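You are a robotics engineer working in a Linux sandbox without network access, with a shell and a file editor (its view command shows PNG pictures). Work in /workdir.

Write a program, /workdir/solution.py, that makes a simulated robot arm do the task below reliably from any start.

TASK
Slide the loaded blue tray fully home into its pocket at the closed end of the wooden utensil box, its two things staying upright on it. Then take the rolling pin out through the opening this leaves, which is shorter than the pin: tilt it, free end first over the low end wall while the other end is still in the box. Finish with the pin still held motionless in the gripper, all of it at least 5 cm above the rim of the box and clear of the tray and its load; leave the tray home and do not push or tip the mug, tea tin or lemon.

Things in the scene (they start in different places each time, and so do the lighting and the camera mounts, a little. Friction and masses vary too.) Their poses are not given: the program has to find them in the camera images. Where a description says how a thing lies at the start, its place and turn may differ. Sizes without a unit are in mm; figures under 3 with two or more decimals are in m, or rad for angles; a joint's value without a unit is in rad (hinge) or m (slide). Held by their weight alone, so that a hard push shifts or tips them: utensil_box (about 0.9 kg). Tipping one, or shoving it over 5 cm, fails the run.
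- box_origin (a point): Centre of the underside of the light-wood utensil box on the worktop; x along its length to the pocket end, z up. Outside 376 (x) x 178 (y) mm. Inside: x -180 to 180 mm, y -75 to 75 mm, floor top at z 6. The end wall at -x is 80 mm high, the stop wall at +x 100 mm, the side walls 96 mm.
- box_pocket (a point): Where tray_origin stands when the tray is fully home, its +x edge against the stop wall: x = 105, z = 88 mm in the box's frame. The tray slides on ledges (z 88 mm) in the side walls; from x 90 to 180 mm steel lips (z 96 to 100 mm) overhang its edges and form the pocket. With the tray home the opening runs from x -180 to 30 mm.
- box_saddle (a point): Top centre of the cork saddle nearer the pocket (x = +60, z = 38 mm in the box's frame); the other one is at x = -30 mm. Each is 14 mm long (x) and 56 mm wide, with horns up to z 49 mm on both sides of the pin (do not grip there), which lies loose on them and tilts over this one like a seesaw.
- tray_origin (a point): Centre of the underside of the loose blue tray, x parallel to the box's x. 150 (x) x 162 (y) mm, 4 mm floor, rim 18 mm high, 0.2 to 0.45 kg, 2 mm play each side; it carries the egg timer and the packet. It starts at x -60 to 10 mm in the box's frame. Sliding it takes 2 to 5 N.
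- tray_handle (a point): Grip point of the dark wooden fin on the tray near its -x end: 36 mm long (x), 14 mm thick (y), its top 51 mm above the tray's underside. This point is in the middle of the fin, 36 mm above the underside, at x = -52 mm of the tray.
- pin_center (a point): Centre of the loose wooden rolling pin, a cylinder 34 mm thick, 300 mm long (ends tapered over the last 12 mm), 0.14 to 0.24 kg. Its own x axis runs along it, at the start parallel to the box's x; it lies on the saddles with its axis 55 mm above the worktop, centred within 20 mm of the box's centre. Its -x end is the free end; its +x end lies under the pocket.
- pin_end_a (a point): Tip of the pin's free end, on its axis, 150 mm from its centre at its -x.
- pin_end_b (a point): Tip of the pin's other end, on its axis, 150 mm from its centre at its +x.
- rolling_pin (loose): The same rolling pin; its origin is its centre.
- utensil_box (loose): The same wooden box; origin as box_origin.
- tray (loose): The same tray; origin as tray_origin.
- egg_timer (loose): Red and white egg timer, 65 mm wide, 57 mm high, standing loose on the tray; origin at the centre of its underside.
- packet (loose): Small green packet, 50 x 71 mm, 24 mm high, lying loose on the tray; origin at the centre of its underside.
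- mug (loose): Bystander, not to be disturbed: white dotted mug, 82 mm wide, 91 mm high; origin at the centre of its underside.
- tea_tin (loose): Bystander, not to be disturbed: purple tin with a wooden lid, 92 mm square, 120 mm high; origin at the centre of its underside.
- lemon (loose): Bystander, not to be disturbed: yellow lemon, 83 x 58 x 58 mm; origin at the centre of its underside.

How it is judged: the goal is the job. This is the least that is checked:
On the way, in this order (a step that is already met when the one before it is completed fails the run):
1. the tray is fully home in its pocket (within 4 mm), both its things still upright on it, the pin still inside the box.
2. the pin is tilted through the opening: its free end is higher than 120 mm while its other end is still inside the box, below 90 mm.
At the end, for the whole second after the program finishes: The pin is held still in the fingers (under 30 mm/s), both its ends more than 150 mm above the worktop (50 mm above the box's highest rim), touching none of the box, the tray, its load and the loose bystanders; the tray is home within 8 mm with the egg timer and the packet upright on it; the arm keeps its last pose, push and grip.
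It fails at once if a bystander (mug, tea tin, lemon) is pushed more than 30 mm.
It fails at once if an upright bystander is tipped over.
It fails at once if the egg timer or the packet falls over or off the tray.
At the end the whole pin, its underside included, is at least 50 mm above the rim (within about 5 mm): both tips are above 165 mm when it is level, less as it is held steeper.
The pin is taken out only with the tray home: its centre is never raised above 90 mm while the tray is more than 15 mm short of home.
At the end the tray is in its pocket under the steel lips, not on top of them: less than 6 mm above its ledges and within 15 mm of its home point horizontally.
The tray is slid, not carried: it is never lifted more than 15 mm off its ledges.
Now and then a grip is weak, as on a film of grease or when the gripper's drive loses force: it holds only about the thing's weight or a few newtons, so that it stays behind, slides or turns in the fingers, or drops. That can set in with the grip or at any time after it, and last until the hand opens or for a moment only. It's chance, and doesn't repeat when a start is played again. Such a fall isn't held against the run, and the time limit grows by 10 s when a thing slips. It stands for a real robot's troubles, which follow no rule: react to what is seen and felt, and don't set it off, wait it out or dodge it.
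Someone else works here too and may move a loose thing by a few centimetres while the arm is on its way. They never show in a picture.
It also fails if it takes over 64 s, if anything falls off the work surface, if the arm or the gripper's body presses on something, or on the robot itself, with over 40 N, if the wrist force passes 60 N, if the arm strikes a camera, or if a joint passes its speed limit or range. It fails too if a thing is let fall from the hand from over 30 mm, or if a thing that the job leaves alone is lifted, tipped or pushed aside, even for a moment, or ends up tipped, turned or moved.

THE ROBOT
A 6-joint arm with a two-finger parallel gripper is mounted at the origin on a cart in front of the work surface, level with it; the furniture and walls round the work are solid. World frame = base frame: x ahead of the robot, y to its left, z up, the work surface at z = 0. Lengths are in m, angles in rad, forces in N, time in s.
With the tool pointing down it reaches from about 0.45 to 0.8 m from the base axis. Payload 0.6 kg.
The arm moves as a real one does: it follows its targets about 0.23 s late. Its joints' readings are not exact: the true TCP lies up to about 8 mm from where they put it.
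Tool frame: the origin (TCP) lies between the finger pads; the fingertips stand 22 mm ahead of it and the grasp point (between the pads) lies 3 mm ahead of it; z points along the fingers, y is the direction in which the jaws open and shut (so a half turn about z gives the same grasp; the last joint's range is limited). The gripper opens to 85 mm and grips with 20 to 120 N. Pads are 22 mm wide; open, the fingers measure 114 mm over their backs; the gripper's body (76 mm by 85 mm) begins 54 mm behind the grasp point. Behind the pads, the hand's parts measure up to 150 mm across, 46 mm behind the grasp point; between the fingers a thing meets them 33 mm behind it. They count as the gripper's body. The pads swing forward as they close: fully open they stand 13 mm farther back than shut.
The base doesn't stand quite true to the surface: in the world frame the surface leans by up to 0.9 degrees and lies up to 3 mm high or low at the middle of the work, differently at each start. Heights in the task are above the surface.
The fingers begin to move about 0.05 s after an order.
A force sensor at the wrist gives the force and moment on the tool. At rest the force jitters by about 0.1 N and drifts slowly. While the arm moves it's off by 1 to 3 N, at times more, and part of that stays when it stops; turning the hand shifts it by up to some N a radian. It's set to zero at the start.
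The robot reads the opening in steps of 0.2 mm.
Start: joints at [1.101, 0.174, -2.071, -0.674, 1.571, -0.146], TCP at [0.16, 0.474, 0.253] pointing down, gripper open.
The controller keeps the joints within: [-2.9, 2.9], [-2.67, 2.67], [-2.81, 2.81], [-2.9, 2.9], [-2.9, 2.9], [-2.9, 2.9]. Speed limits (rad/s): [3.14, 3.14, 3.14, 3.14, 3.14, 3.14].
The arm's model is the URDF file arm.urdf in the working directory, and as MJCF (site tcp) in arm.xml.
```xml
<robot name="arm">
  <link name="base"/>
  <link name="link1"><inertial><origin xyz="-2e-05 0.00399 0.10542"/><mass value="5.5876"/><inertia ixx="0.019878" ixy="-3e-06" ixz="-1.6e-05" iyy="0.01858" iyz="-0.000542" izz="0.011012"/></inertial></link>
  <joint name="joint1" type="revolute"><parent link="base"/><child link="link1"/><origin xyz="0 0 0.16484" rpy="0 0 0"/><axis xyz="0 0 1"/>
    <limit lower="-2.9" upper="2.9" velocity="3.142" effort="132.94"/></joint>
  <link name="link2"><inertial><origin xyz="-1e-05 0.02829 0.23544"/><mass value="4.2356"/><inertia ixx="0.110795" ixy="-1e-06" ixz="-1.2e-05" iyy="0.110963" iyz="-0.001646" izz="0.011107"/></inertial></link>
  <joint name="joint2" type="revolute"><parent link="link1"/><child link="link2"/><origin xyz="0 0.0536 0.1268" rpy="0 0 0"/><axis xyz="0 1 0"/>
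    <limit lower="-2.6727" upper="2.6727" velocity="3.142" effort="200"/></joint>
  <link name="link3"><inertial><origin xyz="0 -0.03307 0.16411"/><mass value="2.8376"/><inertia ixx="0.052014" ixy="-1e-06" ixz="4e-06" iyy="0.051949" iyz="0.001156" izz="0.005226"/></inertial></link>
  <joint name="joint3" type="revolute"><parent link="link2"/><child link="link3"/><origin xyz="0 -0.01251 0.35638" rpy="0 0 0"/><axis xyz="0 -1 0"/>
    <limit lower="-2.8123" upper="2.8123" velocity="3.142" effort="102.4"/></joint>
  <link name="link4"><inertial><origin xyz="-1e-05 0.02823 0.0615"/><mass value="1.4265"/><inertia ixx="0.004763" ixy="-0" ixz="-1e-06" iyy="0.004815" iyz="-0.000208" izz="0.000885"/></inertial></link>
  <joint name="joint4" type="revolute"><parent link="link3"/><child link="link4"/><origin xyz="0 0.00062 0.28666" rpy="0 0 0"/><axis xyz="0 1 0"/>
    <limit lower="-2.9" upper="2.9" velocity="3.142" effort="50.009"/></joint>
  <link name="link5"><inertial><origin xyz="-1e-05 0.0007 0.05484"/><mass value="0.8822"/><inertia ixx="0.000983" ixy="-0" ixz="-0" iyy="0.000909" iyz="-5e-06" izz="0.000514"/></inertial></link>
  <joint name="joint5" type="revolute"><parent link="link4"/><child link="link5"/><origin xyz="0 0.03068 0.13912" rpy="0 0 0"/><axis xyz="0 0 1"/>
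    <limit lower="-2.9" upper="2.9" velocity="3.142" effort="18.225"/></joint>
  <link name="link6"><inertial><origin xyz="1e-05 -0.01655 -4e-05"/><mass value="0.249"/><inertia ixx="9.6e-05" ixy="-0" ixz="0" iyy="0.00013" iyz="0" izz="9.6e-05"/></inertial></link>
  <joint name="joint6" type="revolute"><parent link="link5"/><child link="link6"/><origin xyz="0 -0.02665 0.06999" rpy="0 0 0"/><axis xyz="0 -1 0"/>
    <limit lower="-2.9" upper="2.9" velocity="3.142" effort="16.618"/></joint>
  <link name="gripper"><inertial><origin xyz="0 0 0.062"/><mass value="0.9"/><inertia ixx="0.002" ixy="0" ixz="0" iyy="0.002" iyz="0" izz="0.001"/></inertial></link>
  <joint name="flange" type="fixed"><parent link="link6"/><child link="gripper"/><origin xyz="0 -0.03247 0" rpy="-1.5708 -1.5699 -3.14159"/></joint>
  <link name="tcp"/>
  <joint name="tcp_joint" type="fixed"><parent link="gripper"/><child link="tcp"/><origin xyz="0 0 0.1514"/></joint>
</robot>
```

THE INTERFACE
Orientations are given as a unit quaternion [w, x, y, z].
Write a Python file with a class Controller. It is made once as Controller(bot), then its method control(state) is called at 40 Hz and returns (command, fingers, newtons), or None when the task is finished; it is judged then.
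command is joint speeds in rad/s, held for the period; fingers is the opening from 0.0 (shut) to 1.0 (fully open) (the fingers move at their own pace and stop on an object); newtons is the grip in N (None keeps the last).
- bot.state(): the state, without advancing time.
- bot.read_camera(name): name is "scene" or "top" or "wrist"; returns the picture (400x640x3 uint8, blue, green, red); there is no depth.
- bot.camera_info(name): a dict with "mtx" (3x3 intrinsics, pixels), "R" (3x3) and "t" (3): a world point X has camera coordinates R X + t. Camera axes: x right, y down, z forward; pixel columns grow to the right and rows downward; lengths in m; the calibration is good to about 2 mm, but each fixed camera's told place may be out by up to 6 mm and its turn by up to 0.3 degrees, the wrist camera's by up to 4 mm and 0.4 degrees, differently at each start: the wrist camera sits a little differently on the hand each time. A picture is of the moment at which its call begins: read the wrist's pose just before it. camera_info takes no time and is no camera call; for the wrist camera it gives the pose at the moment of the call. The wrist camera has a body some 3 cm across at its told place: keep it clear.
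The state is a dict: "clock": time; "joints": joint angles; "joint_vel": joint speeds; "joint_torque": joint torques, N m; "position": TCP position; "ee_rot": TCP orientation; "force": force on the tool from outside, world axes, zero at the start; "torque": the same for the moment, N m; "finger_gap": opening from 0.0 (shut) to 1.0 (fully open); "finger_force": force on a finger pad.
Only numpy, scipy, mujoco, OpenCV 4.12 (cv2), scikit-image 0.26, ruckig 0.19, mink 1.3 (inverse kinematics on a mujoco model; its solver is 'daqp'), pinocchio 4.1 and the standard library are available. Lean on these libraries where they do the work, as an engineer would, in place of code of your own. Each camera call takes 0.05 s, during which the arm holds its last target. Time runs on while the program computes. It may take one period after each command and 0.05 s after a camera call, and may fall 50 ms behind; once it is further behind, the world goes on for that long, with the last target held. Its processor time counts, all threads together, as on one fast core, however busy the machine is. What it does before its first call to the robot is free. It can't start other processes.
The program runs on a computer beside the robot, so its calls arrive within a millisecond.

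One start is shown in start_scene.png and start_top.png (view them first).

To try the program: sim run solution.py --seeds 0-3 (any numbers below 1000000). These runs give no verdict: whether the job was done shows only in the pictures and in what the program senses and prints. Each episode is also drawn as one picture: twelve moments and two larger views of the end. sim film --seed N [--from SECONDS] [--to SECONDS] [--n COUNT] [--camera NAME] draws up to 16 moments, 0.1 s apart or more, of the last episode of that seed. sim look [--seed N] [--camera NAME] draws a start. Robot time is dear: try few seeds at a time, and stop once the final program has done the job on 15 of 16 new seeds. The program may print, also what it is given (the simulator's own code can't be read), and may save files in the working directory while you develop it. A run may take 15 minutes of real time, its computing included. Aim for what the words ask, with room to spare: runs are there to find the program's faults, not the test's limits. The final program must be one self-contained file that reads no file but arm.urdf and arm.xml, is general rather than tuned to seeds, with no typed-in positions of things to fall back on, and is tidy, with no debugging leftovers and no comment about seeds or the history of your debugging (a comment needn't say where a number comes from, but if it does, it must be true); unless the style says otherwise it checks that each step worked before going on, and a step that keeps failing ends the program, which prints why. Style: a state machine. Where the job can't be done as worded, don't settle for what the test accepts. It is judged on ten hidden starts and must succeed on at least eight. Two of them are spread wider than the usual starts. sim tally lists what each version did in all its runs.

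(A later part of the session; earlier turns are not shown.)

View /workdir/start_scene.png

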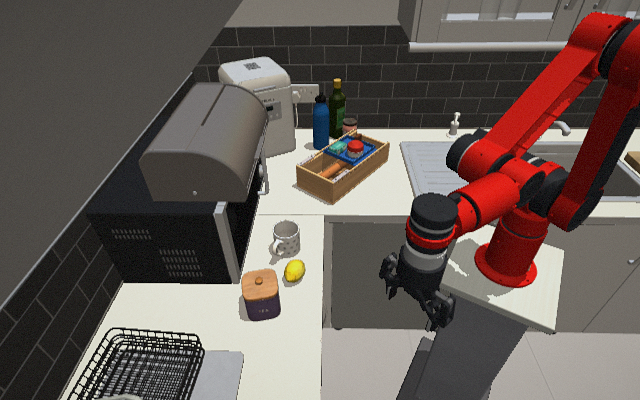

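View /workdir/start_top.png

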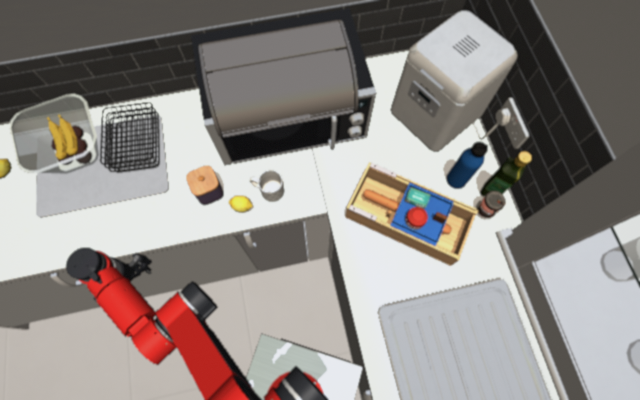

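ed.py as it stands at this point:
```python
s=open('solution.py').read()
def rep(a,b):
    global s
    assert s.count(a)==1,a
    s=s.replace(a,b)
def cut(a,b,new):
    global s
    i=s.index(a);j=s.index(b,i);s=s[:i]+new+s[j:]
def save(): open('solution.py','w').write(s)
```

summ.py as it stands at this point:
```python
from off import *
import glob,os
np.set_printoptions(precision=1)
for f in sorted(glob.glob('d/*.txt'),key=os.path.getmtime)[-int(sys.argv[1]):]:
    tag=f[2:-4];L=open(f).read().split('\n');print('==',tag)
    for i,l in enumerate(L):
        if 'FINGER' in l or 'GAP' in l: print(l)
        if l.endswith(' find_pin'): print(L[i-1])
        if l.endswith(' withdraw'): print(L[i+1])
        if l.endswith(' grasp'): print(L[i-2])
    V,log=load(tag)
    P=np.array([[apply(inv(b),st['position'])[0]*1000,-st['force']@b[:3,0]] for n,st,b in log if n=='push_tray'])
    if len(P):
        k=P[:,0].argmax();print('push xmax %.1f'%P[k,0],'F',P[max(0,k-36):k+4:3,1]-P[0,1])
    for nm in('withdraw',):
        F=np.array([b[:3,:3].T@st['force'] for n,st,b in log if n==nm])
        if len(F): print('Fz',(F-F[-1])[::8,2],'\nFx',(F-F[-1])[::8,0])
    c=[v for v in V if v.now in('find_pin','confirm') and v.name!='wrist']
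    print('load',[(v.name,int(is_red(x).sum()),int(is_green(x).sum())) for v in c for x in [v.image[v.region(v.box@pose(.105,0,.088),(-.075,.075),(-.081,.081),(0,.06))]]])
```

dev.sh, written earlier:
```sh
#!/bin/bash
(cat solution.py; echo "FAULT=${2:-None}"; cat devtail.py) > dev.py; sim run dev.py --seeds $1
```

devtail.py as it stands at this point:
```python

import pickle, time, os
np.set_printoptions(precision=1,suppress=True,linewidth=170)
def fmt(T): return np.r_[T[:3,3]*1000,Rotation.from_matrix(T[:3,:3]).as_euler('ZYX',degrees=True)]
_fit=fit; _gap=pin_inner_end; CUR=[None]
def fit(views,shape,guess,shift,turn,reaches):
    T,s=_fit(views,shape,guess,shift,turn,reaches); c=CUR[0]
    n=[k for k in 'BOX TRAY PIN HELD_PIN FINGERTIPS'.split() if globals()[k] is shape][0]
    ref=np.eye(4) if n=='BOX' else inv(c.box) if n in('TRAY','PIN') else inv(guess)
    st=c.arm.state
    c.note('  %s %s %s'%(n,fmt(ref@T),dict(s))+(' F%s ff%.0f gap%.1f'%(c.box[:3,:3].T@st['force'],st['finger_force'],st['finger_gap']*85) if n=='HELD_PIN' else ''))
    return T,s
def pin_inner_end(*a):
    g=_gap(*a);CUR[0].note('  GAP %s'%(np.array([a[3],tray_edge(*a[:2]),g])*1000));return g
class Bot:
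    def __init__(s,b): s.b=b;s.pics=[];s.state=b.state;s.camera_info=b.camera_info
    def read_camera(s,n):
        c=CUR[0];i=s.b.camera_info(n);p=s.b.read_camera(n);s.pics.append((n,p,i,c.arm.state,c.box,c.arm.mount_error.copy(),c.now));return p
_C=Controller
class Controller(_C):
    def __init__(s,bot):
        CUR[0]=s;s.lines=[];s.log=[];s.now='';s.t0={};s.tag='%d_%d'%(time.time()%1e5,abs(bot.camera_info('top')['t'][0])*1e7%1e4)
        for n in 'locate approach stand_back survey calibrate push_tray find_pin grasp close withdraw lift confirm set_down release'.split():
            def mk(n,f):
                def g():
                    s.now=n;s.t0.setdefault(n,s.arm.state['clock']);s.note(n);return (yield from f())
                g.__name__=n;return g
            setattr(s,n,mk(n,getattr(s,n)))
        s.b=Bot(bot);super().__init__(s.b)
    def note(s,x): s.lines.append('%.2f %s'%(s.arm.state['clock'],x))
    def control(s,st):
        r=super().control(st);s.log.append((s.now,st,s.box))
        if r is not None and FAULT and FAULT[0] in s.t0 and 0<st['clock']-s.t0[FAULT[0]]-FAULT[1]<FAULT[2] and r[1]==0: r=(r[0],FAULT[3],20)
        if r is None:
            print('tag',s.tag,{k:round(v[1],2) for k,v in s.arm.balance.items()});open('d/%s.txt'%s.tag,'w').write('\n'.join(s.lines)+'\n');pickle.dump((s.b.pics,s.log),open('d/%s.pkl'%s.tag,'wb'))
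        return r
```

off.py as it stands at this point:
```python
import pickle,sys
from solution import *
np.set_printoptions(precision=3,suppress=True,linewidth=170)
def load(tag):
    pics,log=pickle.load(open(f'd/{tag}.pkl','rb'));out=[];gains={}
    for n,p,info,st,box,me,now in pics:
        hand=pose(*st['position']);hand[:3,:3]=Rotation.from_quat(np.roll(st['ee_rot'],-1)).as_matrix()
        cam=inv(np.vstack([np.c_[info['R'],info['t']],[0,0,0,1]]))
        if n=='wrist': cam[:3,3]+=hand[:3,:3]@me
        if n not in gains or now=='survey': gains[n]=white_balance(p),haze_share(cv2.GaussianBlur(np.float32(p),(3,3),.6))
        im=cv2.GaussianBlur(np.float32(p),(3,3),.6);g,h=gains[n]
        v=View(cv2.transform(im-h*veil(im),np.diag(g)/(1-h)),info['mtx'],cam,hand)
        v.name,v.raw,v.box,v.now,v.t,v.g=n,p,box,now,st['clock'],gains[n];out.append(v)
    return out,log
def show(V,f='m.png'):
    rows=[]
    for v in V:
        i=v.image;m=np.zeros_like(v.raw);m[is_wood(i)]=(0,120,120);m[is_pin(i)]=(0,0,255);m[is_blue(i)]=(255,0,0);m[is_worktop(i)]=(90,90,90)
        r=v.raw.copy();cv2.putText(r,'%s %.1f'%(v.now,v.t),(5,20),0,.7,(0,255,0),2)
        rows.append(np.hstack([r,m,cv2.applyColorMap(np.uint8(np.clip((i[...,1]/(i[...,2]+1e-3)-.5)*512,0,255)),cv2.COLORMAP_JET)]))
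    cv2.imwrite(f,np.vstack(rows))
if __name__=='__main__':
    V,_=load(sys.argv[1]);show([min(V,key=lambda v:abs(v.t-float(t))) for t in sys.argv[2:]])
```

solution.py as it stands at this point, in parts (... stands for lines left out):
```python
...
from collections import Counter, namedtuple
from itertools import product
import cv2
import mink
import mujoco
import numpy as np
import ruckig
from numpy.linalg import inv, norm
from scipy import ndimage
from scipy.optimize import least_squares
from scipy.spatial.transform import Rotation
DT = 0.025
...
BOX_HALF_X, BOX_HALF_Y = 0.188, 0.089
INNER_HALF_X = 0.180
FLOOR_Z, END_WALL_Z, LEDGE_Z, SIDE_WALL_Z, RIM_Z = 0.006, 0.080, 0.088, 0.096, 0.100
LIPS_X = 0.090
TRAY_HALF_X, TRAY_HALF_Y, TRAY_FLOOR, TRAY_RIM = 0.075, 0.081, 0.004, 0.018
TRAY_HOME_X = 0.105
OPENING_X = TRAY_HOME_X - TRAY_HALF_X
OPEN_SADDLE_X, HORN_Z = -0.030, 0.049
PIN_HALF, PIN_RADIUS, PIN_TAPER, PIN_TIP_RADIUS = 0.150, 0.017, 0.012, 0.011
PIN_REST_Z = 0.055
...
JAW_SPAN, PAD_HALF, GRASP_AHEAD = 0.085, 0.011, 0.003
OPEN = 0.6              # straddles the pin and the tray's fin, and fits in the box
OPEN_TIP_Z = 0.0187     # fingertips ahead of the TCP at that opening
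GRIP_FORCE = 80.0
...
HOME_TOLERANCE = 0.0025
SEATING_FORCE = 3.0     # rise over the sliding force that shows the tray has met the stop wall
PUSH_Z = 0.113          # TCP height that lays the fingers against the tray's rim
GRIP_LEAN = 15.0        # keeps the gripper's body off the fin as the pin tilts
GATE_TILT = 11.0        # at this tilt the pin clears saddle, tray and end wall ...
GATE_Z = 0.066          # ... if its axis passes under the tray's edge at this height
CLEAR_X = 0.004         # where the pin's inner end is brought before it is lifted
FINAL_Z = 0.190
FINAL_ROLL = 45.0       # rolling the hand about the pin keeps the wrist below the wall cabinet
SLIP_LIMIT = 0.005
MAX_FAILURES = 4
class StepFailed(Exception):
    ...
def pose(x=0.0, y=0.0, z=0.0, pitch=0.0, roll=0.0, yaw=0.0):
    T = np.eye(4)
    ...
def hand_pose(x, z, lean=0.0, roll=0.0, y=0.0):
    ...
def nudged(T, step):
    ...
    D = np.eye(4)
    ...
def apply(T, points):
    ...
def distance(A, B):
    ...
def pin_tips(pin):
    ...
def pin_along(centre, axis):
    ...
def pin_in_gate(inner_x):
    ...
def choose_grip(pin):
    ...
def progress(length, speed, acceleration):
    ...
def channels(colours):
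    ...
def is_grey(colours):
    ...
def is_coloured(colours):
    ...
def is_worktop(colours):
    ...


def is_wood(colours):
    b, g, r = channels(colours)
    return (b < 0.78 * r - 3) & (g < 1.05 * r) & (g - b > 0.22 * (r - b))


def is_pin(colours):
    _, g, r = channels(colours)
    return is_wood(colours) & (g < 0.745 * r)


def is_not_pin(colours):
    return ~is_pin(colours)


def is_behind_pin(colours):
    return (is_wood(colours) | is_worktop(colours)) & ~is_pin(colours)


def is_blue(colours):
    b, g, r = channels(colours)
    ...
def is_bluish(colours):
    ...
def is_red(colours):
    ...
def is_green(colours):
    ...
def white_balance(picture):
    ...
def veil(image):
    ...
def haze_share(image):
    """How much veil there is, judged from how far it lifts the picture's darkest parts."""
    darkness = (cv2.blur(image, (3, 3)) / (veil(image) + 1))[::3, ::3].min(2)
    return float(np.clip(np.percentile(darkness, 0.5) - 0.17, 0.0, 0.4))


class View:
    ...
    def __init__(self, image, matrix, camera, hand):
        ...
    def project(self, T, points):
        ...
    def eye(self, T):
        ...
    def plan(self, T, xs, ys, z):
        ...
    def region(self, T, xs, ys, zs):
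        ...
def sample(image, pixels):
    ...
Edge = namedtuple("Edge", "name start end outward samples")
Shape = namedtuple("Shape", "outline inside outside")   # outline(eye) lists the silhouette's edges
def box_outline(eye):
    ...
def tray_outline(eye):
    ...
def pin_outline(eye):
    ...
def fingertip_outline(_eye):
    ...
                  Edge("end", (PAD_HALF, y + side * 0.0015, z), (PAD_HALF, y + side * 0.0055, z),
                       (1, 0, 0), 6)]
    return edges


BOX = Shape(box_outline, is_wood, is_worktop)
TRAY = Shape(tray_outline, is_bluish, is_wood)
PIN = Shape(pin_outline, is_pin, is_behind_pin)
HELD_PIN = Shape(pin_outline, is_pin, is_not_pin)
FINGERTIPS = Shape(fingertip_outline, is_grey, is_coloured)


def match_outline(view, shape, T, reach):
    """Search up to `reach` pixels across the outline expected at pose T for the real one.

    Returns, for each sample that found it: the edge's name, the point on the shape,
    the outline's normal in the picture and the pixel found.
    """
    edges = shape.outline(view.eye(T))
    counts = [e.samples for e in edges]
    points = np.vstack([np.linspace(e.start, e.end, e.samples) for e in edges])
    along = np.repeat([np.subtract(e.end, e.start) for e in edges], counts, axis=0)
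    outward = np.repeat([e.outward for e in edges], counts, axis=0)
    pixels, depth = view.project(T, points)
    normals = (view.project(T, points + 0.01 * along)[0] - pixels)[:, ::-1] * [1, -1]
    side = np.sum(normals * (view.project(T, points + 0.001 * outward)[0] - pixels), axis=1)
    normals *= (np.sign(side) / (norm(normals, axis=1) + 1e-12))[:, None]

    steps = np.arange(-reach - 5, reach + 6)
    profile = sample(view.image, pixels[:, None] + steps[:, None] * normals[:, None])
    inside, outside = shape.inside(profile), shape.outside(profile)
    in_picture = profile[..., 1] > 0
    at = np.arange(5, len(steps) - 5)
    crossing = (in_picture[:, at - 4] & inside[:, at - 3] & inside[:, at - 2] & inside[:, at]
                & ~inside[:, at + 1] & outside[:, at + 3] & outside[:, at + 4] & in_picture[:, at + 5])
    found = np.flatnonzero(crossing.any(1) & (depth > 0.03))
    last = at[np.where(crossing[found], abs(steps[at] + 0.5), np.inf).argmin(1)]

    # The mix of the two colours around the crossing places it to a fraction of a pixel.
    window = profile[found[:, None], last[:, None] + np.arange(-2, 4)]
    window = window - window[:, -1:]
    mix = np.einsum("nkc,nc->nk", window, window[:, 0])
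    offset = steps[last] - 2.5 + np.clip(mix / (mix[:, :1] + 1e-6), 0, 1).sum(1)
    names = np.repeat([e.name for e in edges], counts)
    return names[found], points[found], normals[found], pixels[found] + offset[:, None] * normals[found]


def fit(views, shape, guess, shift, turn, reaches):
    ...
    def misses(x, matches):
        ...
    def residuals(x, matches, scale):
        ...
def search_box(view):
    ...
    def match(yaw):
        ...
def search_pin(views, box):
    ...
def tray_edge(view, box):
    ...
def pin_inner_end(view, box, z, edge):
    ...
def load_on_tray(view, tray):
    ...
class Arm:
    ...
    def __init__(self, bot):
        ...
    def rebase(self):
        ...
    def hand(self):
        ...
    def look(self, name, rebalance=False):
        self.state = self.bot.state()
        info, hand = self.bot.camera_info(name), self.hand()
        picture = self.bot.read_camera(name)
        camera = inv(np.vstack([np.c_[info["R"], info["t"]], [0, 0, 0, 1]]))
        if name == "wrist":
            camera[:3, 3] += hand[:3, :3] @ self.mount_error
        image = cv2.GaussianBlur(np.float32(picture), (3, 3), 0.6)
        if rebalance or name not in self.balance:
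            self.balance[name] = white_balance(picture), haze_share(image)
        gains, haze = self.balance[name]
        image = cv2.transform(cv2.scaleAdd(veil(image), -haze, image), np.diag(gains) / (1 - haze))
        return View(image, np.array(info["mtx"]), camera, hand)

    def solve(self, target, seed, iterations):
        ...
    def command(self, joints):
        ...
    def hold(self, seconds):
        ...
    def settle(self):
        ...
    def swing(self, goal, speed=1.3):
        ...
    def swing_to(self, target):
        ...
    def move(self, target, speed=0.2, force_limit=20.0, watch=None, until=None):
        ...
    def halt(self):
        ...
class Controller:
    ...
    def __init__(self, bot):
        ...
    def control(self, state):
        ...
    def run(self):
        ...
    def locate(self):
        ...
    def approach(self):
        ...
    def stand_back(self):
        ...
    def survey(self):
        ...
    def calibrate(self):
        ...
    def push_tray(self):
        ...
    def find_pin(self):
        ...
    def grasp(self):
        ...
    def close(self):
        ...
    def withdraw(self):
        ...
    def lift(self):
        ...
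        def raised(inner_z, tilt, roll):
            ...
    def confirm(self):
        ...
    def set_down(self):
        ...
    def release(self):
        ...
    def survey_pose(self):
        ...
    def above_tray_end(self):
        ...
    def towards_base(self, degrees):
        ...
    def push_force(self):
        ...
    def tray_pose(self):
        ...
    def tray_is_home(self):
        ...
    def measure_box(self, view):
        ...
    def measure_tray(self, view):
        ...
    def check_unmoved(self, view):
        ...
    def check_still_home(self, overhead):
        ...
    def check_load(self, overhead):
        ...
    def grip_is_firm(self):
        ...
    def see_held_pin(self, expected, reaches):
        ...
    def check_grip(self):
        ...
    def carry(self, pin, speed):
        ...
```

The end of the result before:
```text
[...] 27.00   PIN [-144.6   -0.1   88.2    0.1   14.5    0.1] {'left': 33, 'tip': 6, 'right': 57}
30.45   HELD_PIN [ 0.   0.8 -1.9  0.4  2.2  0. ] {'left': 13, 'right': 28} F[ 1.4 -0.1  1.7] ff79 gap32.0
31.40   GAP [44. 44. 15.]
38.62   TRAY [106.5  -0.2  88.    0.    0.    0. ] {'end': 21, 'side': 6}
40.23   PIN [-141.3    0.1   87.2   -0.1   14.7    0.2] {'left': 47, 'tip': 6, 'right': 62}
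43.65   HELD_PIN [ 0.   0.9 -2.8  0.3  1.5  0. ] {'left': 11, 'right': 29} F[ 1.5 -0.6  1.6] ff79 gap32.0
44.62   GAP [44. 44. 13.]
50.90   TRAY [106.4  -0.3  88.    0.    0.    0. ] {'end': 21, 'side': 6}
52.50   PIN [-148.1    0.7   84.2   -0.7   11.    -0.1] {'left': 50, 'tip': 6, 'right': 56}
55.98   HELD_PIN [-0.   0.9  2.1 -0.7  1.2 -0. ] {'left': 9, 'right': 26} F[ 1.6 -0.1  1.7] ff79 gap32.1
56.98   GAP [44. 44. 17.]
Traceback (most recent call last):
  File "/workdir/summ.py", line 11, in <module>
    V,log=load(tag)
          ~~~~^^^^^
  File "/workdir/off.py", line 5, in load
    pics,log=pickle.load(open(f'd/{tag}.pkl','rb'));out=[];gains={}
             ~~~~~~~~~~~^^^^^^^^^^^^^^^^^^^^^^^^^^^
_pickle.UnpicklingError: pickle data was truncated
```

```bash
cd /workdir; ls -la d | tail -8; grep -E "HELD|lift|set_d" d/16445_1088.txt | cut -c1-130 | sed -n '1,3p;14,70p'; sim film --seed 14 --from 19.5 --to 21.2 --n 4 --camera wrist; cp $(ls -t pics/*|head -1) m.png; wc -l solution.py
```

View /workdir/m.png

```text
-rw-r--r-- 1 agent agent    13079 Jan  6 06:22 16445_1088.txt
-rw-r--r-- 1 agent agent 35835040 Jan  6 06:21 16445_3192.pkl
-rw-r--r-- 1 agent agent     5501 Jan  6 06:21 16445_3192.txt
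-rw-r--r-- 1 agent agent 35817791 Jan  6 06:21 16445_3939.pkl
-rw-r--r-- 1 agent agent     5447 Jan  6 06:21 16445_3939.txt
-rw-r--r-- 1 agent agent  2305154 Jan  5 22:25 p0.pkl
-rw-r--r-- 1 agent agent  9371512 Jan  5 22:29 q0.pkl
-rw-r--r-- 1 agent agent  9371512 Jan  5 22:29 q1.pkl
15.40   HELD_PIN [ 0.   0.5 -1.1  0.1  0.2  0. ] {'left': 23, 'right': 28} F[0.8 0.2 2.3] ff79 gap32.0
15.57   HELD_PIN [-0.   0.2 -0.5  0.1  0.4  0. ] {'left': 23, 'right': 28} F[0.4 0.3 3.1] ff79 gap32.0
15.78   HELD_PIN [ 0.   0.1 -0.2  0.1 -0.2 -0. ] {'left': 22, 'right': 30} F[ 0.7 -1.9  2.5] ff79 gap32.0
18.05   HELD_PIN [-0.   0.1 -0.4  0.1  0.3  0. ] {'left': 21, 'right': 29} F[ 1.1 -0.8 -1.7] ff79 gap32.0
18.25   HELD_PIN [ 0.   0.2 -0.8  0.3  0.7  0. ] {'left': 18, 'right': 28} F[ 1.5 -0.1 -2.1] ff79 gap32.0
18.45   HELD_PIN [ 0.   0.2 -0.6  0.3  0.6  0. ] {'left': 16, 'right': 30} F[ 1.  -0.7 -2. ] ff79 gap32.0
18.65   HELD_PIN [ 0.   0.3 -1.   0.4  0.9  0. ] {'left': 17, 'right': 29} F[ 1.1 -0.2 -1.8] ff79 gap32.0
19.10   HELD_PIN [ 0.   0.3 -1.   0.4  1.   0. ] {'left': 13, 'right': 26} F[ 1.1 -0.4 -2. ] ff79 gap32.0
19.15 lift
19.32   HELD_PIN [ 0.   0.3 -1.   0.4  0.9  0. ] {'left': 14, 'right': 26} F[ 1.3 -0.5 -2. ] ff79 gap32.0
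19.52   HELD_PIN [-0.   0.3 -1.   0.4  0.8  0. ] {'left': 13, 'right': 27} F[ 0.7 -0.2 -2.5] ff79 gap32.0
19.73   HELD_PIN [ 0.   0.2 -1.1  0.4  1.1  0. ] {'left': 12, 'right': 27} F[ 1.  -0.6 -2.3] ff79 gap32.0
19.98   HELD_PIN [ 0.   0.4 -1.6  0.4  1.   0. ] {'left': 13, 'right': 25} F[ 1.  -0.4 -1.8] ff79 gap32.0
20.18   HELD_PIN [-0.   0.3 -1.1  0.4  1.1  0. ] {'left': 11, 'right': 25} F[ 0.8 -0.6 -2.4] ff79 gap32.0
20.38   HELD_PIN [ 0.   0.3 -1.2  0.4  0.7  0. ] {'left': 13, 'right': 27} F[ 1.1 -0.5 -2.3] ff79 gap32.0
20.57   HELD_PIN [ 0.   0.1 -1.   0.3 -0.7 -0. ] {'left': 12, 'right': 26} F[ 1.1 -1.  -2. ] ff79 gap32.0
20.77   HELD_PIN [ 0.   0.3 -1.7  0.4 -0.8 -0. ] {'left': 12, 'right': 18} F[ 0.8 -0.2 -2.3] ff79 gap32.0
20.98   HELD_PIN [ 0.   0.2 -1.6  0.2 -2.7 -0. ] {'left': 12, 'right': 19} F[ 1.3 -0.9 -3. ] ff79 gap32.0
20.98 set_down
21.12   HELD_PIN [-0.   0.8 -4.4 -0.5 -6.8  0. ] {'left': 9, 'right': 15} F[ 1.  -0.3 -2.3] ff79 gap32.0
30.45   HELD_PIN [ 0.   0.8 -1.9  0.4  2.2  0. ] {'left': 13, 'right': 28} F[ 1.4 -0.1  1.7] ff79 gap32.0
30.62   HELD_PIN [ 0.   0.1 -0.1  0.2  0.4  0. ] {'left': 11, 'right': 30} F[ 1.4 -0.2  2.3] ff79 gap32.0
30.82   HELD_PIN [-0.   0.1 -0.2  0.2  0.9  0. ] {'left': 12, 'right': 29} F[ 1.  -0.8  1. ] ff79 gap32.0
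31.35   HELD_PIN [ 0.   0.1 -0.1  0.2  0.7  0. ] {'left': 12, 'right': 26} F[ 1.  -0.1 -2.3] ff79 gap32.0
31.40 lift
31.57   HELD_PIN [-0.   0.1 -0.2  0.1  0.5  0. ] {'left': 13, 'right': 25} F[ 1.1 -0.2 -1.9] ff79 gap32.0
31.77   HELD_PIN [-0.   0.1 -0.3  0.2  0.6  0. ] {'left': 13, 'right': 26} F[ 0.6 -0.5 -2.5] ff79 gap32.0
31.98   HELD_PIN [ 0.   0.1 -0.2  0.1  0.5  0. ] {'left': 14, 'right': 27} F[ 1.1 -0.4 -2.2] ff79 gap32.0
32.23   HELD_PIN [-0.   0.2 -0.3  0.1  0.4  0. ] {'left': 13, 'right': 27} F[ 0.9 -0.5 -2.1] ff79 gap32.0
32.42   HELD_PIN [ 0.   0.1 -0.2  0.1  0.4  0. ] {'left': 11, 'right': 27} F[ 0.9 -0.3 -2.2] ff79 gap32.0
32.62   HELD_PIN [-0.   0.1 -0.2  0.2  0.5  0. ] {'left': 11, 'right': 26} F[ 0.5 -0.2 -2.3] ff79 gap32.0
32.83   HELD_PIN [ 0.   0.1 -0.4  0.3 -0.4 -0. ] {'left': 11, 'right': 25} F[ 0.6 -0.5 -2.6] ff79 gap32.0
33.02   HELD_PIN [-0.   0.1 -0.5  0.1 -1.5 -0. ] {'left': 12, 'right': 21} F[ 1.1 -0.8 -2.6] ff79 gap32.0
33.23   HELD_PIN [ 0.   0.1 -1.   0.1 -2.3 -0. ] {'left': 12, 'right': 17} F[ 0.9 -0.8 -2.4] ff79 gap32.0
33.42   HELD_PIN [ 0.   0.5 -1.3 -0.7 -2.1  0. ] {'left': 8, 'right': 19} F[ 1.2  0.2 -2.5] ff79 gap32.0
33.62   HELD_PIN [-0.   0.2  0.4 -0.3 -0.8  0. ] {'left': 15, 'right': 18} F[ 1.  -0.8 -1.9] ff79 gap32.0
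33.85   HELD_PIN [ 0.  -0.  -0.4 -0.3 -3.4  0. ] {'left': 13, 'right': 17} F[ 1.  -0.6 -2. ] ff79 gap32.0
33.85 set_down
34.00   HELD_PIN [-0.   0.  -0.9 -0.2 -5.6  0. ] {'left': 13, 'right': 16} F[ 1.2 -0.9 -1.5] ff79 gap32.0
43.65   HELD_PIN [ 0.   0.9 -2.8  0.3  1.5  0. ] {'left': 11, 'right': 29} F[ 1.5 -0.6  1.6] ff79 gap32.0
43.83   HELD_PIN [ 0.   0.1 -0.1  0.2  0.7  0. ] {'left': 13, 'right': 28} F[ 1.5 -0.7  2. ] ff79 gap32.0
44.02   HELD_PIN [-0.   0.  -0.1  0.2  1.4  0. ] {'left': 12, 'right': 27} F[ 1.4 -1.   1.5] ff80 gap32.0
44.58   HELD_PIN [-0.   0.  -0.   0.2  0.5  0. ] {'left': 13, 'right': 28} F[ 1.2 -0.1 -2.3] ff79 gap32.0
44.62 lift
44.80   HELD_PIN [ 0.   0.1 -0.1  0.2  0.8  0. ] {'left': 14, 'right': 27} F[ 1.1 -0.4 -2. ] ff79 gap32.0
45.00   HELD_PIN [-0.   0.1 -0.2  0.2  0.9  0. ] {'left': 13, 'right': 26} F[ 0.7 -0.1 -1.7] ff79 gap32.0
45.20   HELD_PIN [-0.   0.1 -0.2  0.2  0.6  0. ] {'left': 15, 'right': 27} F[ 1.1 -0.4 -2. ] ff79 gap32.0
45.45   HELD_PIN [ 0.   0.1 -0.4  0.2  0.8  0. ] {'left': 13, 'right': 27} F[ 0.8 -0.2 -2. ] ff79 gap32.0
45.65   HELD_PIN [ 0.   0.  -0.1  0.1  0.7  0. ] {'left': 14, 'right': 30} F[ 0.5 -0.3 -2.2] ff79 gap32.0
45.85   HELD_PIN [0.  0.  0.1 0.2 0.8 0. ] {'left': 12, 'right': 26} F[ 1.1 -0.8 -2.1] ff79 gap32.0
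46.05   HELD_PIN [ 0.   0.  -0.1  0.2 -0.7 -0. ] {'left': 12, 'right': 27} F[ 1.  -0.4 -1.6] ff79 gap32.0
46.25   HELD_PIN [-0.   0.  -0.4  0.1 -1.4 -0. ] {'left': 12, 'right': 19} F[ 1.1 -0.6 -1.8] ff79 gap32.0
46.45   HELD_PIN [ 0.   0.  -1.2  0.1 -3.9 -0. ] {'left': 14, 'right': 18} F[ 0.8 -0.7 -2.2] ff79 gap32.0
46.45 set_down
46.60   HELD_PIN [-0.  -0.2 -0.8  0.2 -4.6 -0. ] {'left': 12, 'right': 18} F[ 0.9 -0.6 -1.8] ff79 gap32.0
55.98   HELD_PIN [-0.   0.9  2.1 -0.7  1.2 -0. ] {'left': 9, 'right': 26} F[ 1.6 -0.1  1.7] ff79 gap32.1
56.15   HELD_PIN [ 0.  -0.   0.2 -0.1 -0.3  0. ] {'left': 9, 'right': 27} F[ 1.6 -0.1  2.2] ff79 gap32.1
56.35   HELD_PIN [-0.  -0.   0.1 -0.1 -0.2  0. ] {'left': 9, 'right': 27} F[ 1.  -0.9 -0.3] ff79 gap32.1
56.55   HELD_PIN [-0.  -0.   0.1 -0.2 -0.3  0. ] {'left': 8, 'right': 28} F[ 0.8 -0.8 -1.3] ff79 gap32.1
56.92   HELD_PIN [ 0.  -0.1  0.1 -0.1 -0.   0. ] {'left': 9, 'right': 28} F[ 0.9 -0.3 -1.8] ff79 gap32.1
picture: /workdir/pics/part_0_14.png
880 solution.py
```

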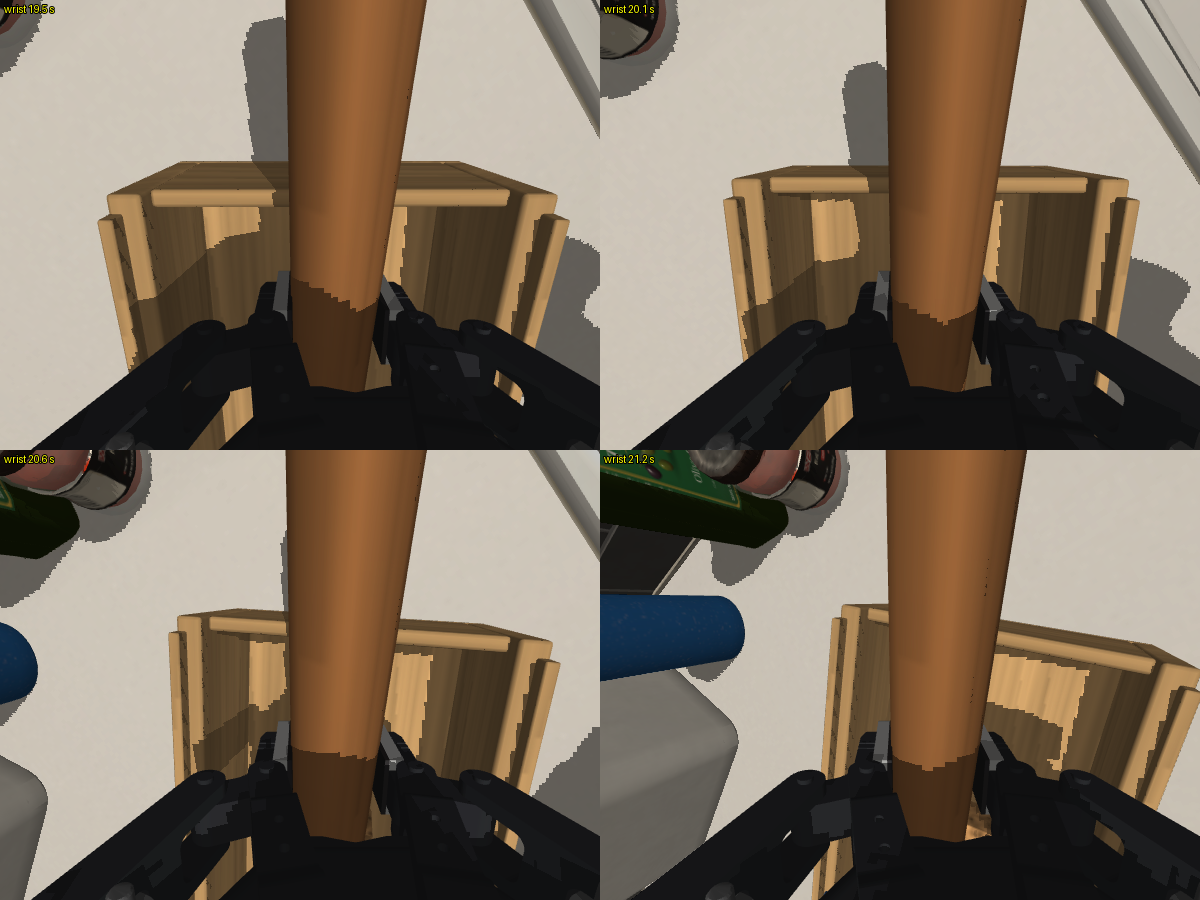

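```bash
cd /workdir; python3 - <<'E'
from ed import *
rep("    return float(np.clip(np.percentile(darkness, 0.5) - 0.17, 0.0, 0.4))","    return float(np.interp(np.percentile(darkness, 0.5), [0.25, 0.35, 0.6], [0.0, 0.17, 0.4]))")
rep("        return View(image, np.array","        return View(np.maximum(image, 1), np.array")
cut("    steps = np.arange(-reach - 5","    names = np.repeat",'''    steps = np.arange(-reach - 6, reach + 7)
    profile = sample(view.image, pixels[:, None] + steps[:, None] * normals[:, None])
    inside, outside = shape.inside(profile), shape.outside(profile)
    in_picture = profile[..., 1] > 0
    at = np.arange(6, len(steps) - 6)
    crossing = (in_picture[:, at - 4] & inside[:, at - 3] & inside[:, at - 2] & inside[:, at]
                & ~inside[:, at + 1] & outside[:, at + 3] & outside[:, at + 4] & in_picture[:, at + 6])
    found = np.flatnonzero(crossing.any(1) & (depth > 0.03))
    last = at[np.where(crossing[found], abs(steps[at] + 0.5), np.inf).argmin(1)]

    # Centre on the sharpest change nearby; there the mix of the two colours gives the fraction of a pixel.
    nearby = profile[found[:, None], last[:, None] + np.arange(-1, 5)]
    last += norm(np.diff(nearby, axis=1), axis=2).argmax(1) - 1
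    window = profile[found[:, None], last[:, None] + np.arange(-2, 4)]
    window = window - window[:, -1:]
    mix = np.einsum("nkc,nc->nk", window, window[:, 0])
    offset = steps[last] - 2.5 + np.clip(mix / (mix[:, :1] + 1e-6), 0, 1).sum(1)
''')
cut("def is_not_pin","def is_behind_pin",'''def is_ruddy(colours):
    """A looser test for the pin that also passes its darkest side."""
    b, g, r = channels(colours)
    return (g < 0.745 * r) & (b < 0.8 * r)


def is_not_ruddy(colours):
    return ~is_ruddy(colours)


''')
rep("Shape(pin_outline, is_pin, is_not_pin)","Shape(pin_outline, is_ruddy, is_not_ruddy)")
rep("Shape(pin_outline, is_pin, is_behind_pin)","Shape(pin_outline, is_ruddy, is_behind_pin)")
rep('''def is_pin(colours):
    _, g, r = channels(colours)
    return is_wood(colours) & (g < 0.745 * r)
''','''def is_pin(colours):
    return is_wood(colours) & is_ruddy(colours)
''')
save()
d=open('devtail.py').read()
d=d.replace("pickle.dump((s.b.pics,s.log)","pickle.dump(([(p[0],cv2.imencode('.png',p[1])[1],*p[2:]) for p in s.b.pics[:120]],s.log)")
open('devtail.py','w').write(d)
o=open('off.py').read()
o=o.replace("        hand=pose(","        if p.ndim<3: p=cv2.imdecode(p,1)\n        hand=pose(")
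open('off.py','w').write(o)
m=open('summ.py').read()
m+='''    H=[v for v in V if v.name=='wrist' and v.now in('withdraw','lift','confirm')];sl=[];T=inv(hand_pose(0,0,15)@pose(z=-.003));ref=None;t=-9
    for v in H:
        if v.t-t>2: ref=None
        t=v.t;p,s=fit([v],HELD_PIN,v.hand@(T if ref is None else ref),(0,.001,.015),(0,15,.5),(10,3));p=inv(v.hand)@p
        if ref is None: ref=p
        M=[[-.08,0,0],[0,0,0]];sl.append((norm(apply(p,M)-apply(ref,M),axis=1).max()*1000,min(s['left'],s['right'])))
    if sl: sl=np.array(sl);print('slip top',np.sort(sl[:,0])[-4:],'minsupport',sl[:,1].min())
'''
open('summ.py','w').write(m)
E
rm d/16445_1088.*; python3 summ.py 2 | grep slip; ./dev.sh 14;./dev.sh 20; python3 summ.py 2
```

```text
slip top [0.8 0.8 1.  1.7] minsupport 17.0
slip top [0.8 0.9 0.9 1.3] minsupport 20.0
seed 14: stopped at 64.00 s: out of time (64.0 s)
  peaks (forces smoothed over 0.04 s; joint_speed as a share of its limit): {'wrist_N': 5.32, 'joint_speed': 0.5}
  printed:
    10.1 s: push_tray failed: the box's outline is unclear
    10.5 s: survey failed: the box's outline is unclear
    20.6 s: push_tray failed: the box's outline is unclear
    21.1 s: survey failed: the box's outline is unclear
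    31.2 s: push_tray failed: the box's outline is unclear
    43.6 s: lift failed: the pin is out of place in the fingers
    54.2 s: withdraw failed: the grip has gone weak
    58.3 s: find_pin failed: the pin's outline is unclear
seed 14 drawn, picture: /workdir/pics/film_16_14.png
1 run
seed 20: ran (25.64 s, 0.32 s of it while the program computed)
  peaks (forces smoothed over 0.04 s; joint_speed as a share of its limit): {'wrist_N': 6.04, 'joint_speed': 0.42}
  printed:
    Done: the tray is home and the pin is held above the box.
    tag 16868_495 {'top': 0.0, 'wrist': 0.08}
seed 20 drawn, picture: /workdir/pics/film_17_20.png
1 run
== 16445_3192
5.90   FINGERTIPS [-0.9 -3.9 -4.1  0.   0.  -0. ] {'left': 11, 'end': 12, 'right': 12}
11.78   TRAY [106.5   0.   88.   -0.5   0.    0. ] {'end': 24}
13.32   PIN [-4.5  0.2 55.9 -0.1  0.4  0. ] {'left': 59, 'right': 62, 'tip': 6}
16.95   HELD_PIN [ 0.   0.6 -2.2  0.2  1.2  0. ] {'left': 21, 'right': 27} F[-5.6  0.5  2. ] ff79 gap32.0
20.75   GAP [40. 41. 10.]
push xmax 20.0 F [1.  0.7 0.2 0.4 0.9 1.1 1.1 1.  1.1 2.  3.5 3.7 2.5 2.3]
Fz [ 3.9  5.7  1.4 -0.6  0.2  0.1 -0.2 -0.2 -0.3  0.1 -0.3 -0.2  0.2 -0.1  0.3] 
Fx [-0.5 -0.5  0.6  0.1  0.3  0.3  0.2  0.7  0.1  0.1  0.8  0.1 -0.1  0.4  0.3]
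load [('top', 264, 285), ('top', 264, 285)]
slip top [0.8 0.9 0.9 1.3] minsupport 20.0
== 16868_495
5.00   FINGERTIPS [-1.3 -0.1 -2.6 -0.   0.  -0. ] {'left': 13, 'end': 12, 'right': 13}
11.05   TRAY [106.    0.4  88.    0.1   0.    0. ] {'end': 21, 'side': 5}
12.62   PIN [12.4  0.  56.1  0.  -0.3  0. ] {'left': 51, 'right': 39, 'tip': 12}
16.23   HELD_PIN [-0.   0.3 -0.6  0.1 -0.2 -0. ] {'left': 12, 'right': 28} F[-11.1  -5.3   1.1] ff79 gap32.0
20.15   GAP [ 42.  52. -38.]
push xmax 19.3 F [2.  1.8 2.1 2.2 2.5 2.8 2.6 2.5 2.6 4.1 5.6 6.7 6.  5.6]
Fz [ 3.6  4.6  0.6 -0.6 -0.2  0.4 -0.2  0.3 -0.1  0.2  0.  -0.4  0.6 -0.1  0.1] 
Fx [-0.9 -1.2  0.6 -0.3 -0.2  0.3 -0.  -0.1  0.5 -0.1 -0.1  0.  -0.5 -0.3  0.3]
load [('top', 259, 245), ('top', 260, 263)]
slip top [0.6 0.7 1.1 1.1] minsupport 7.0
```

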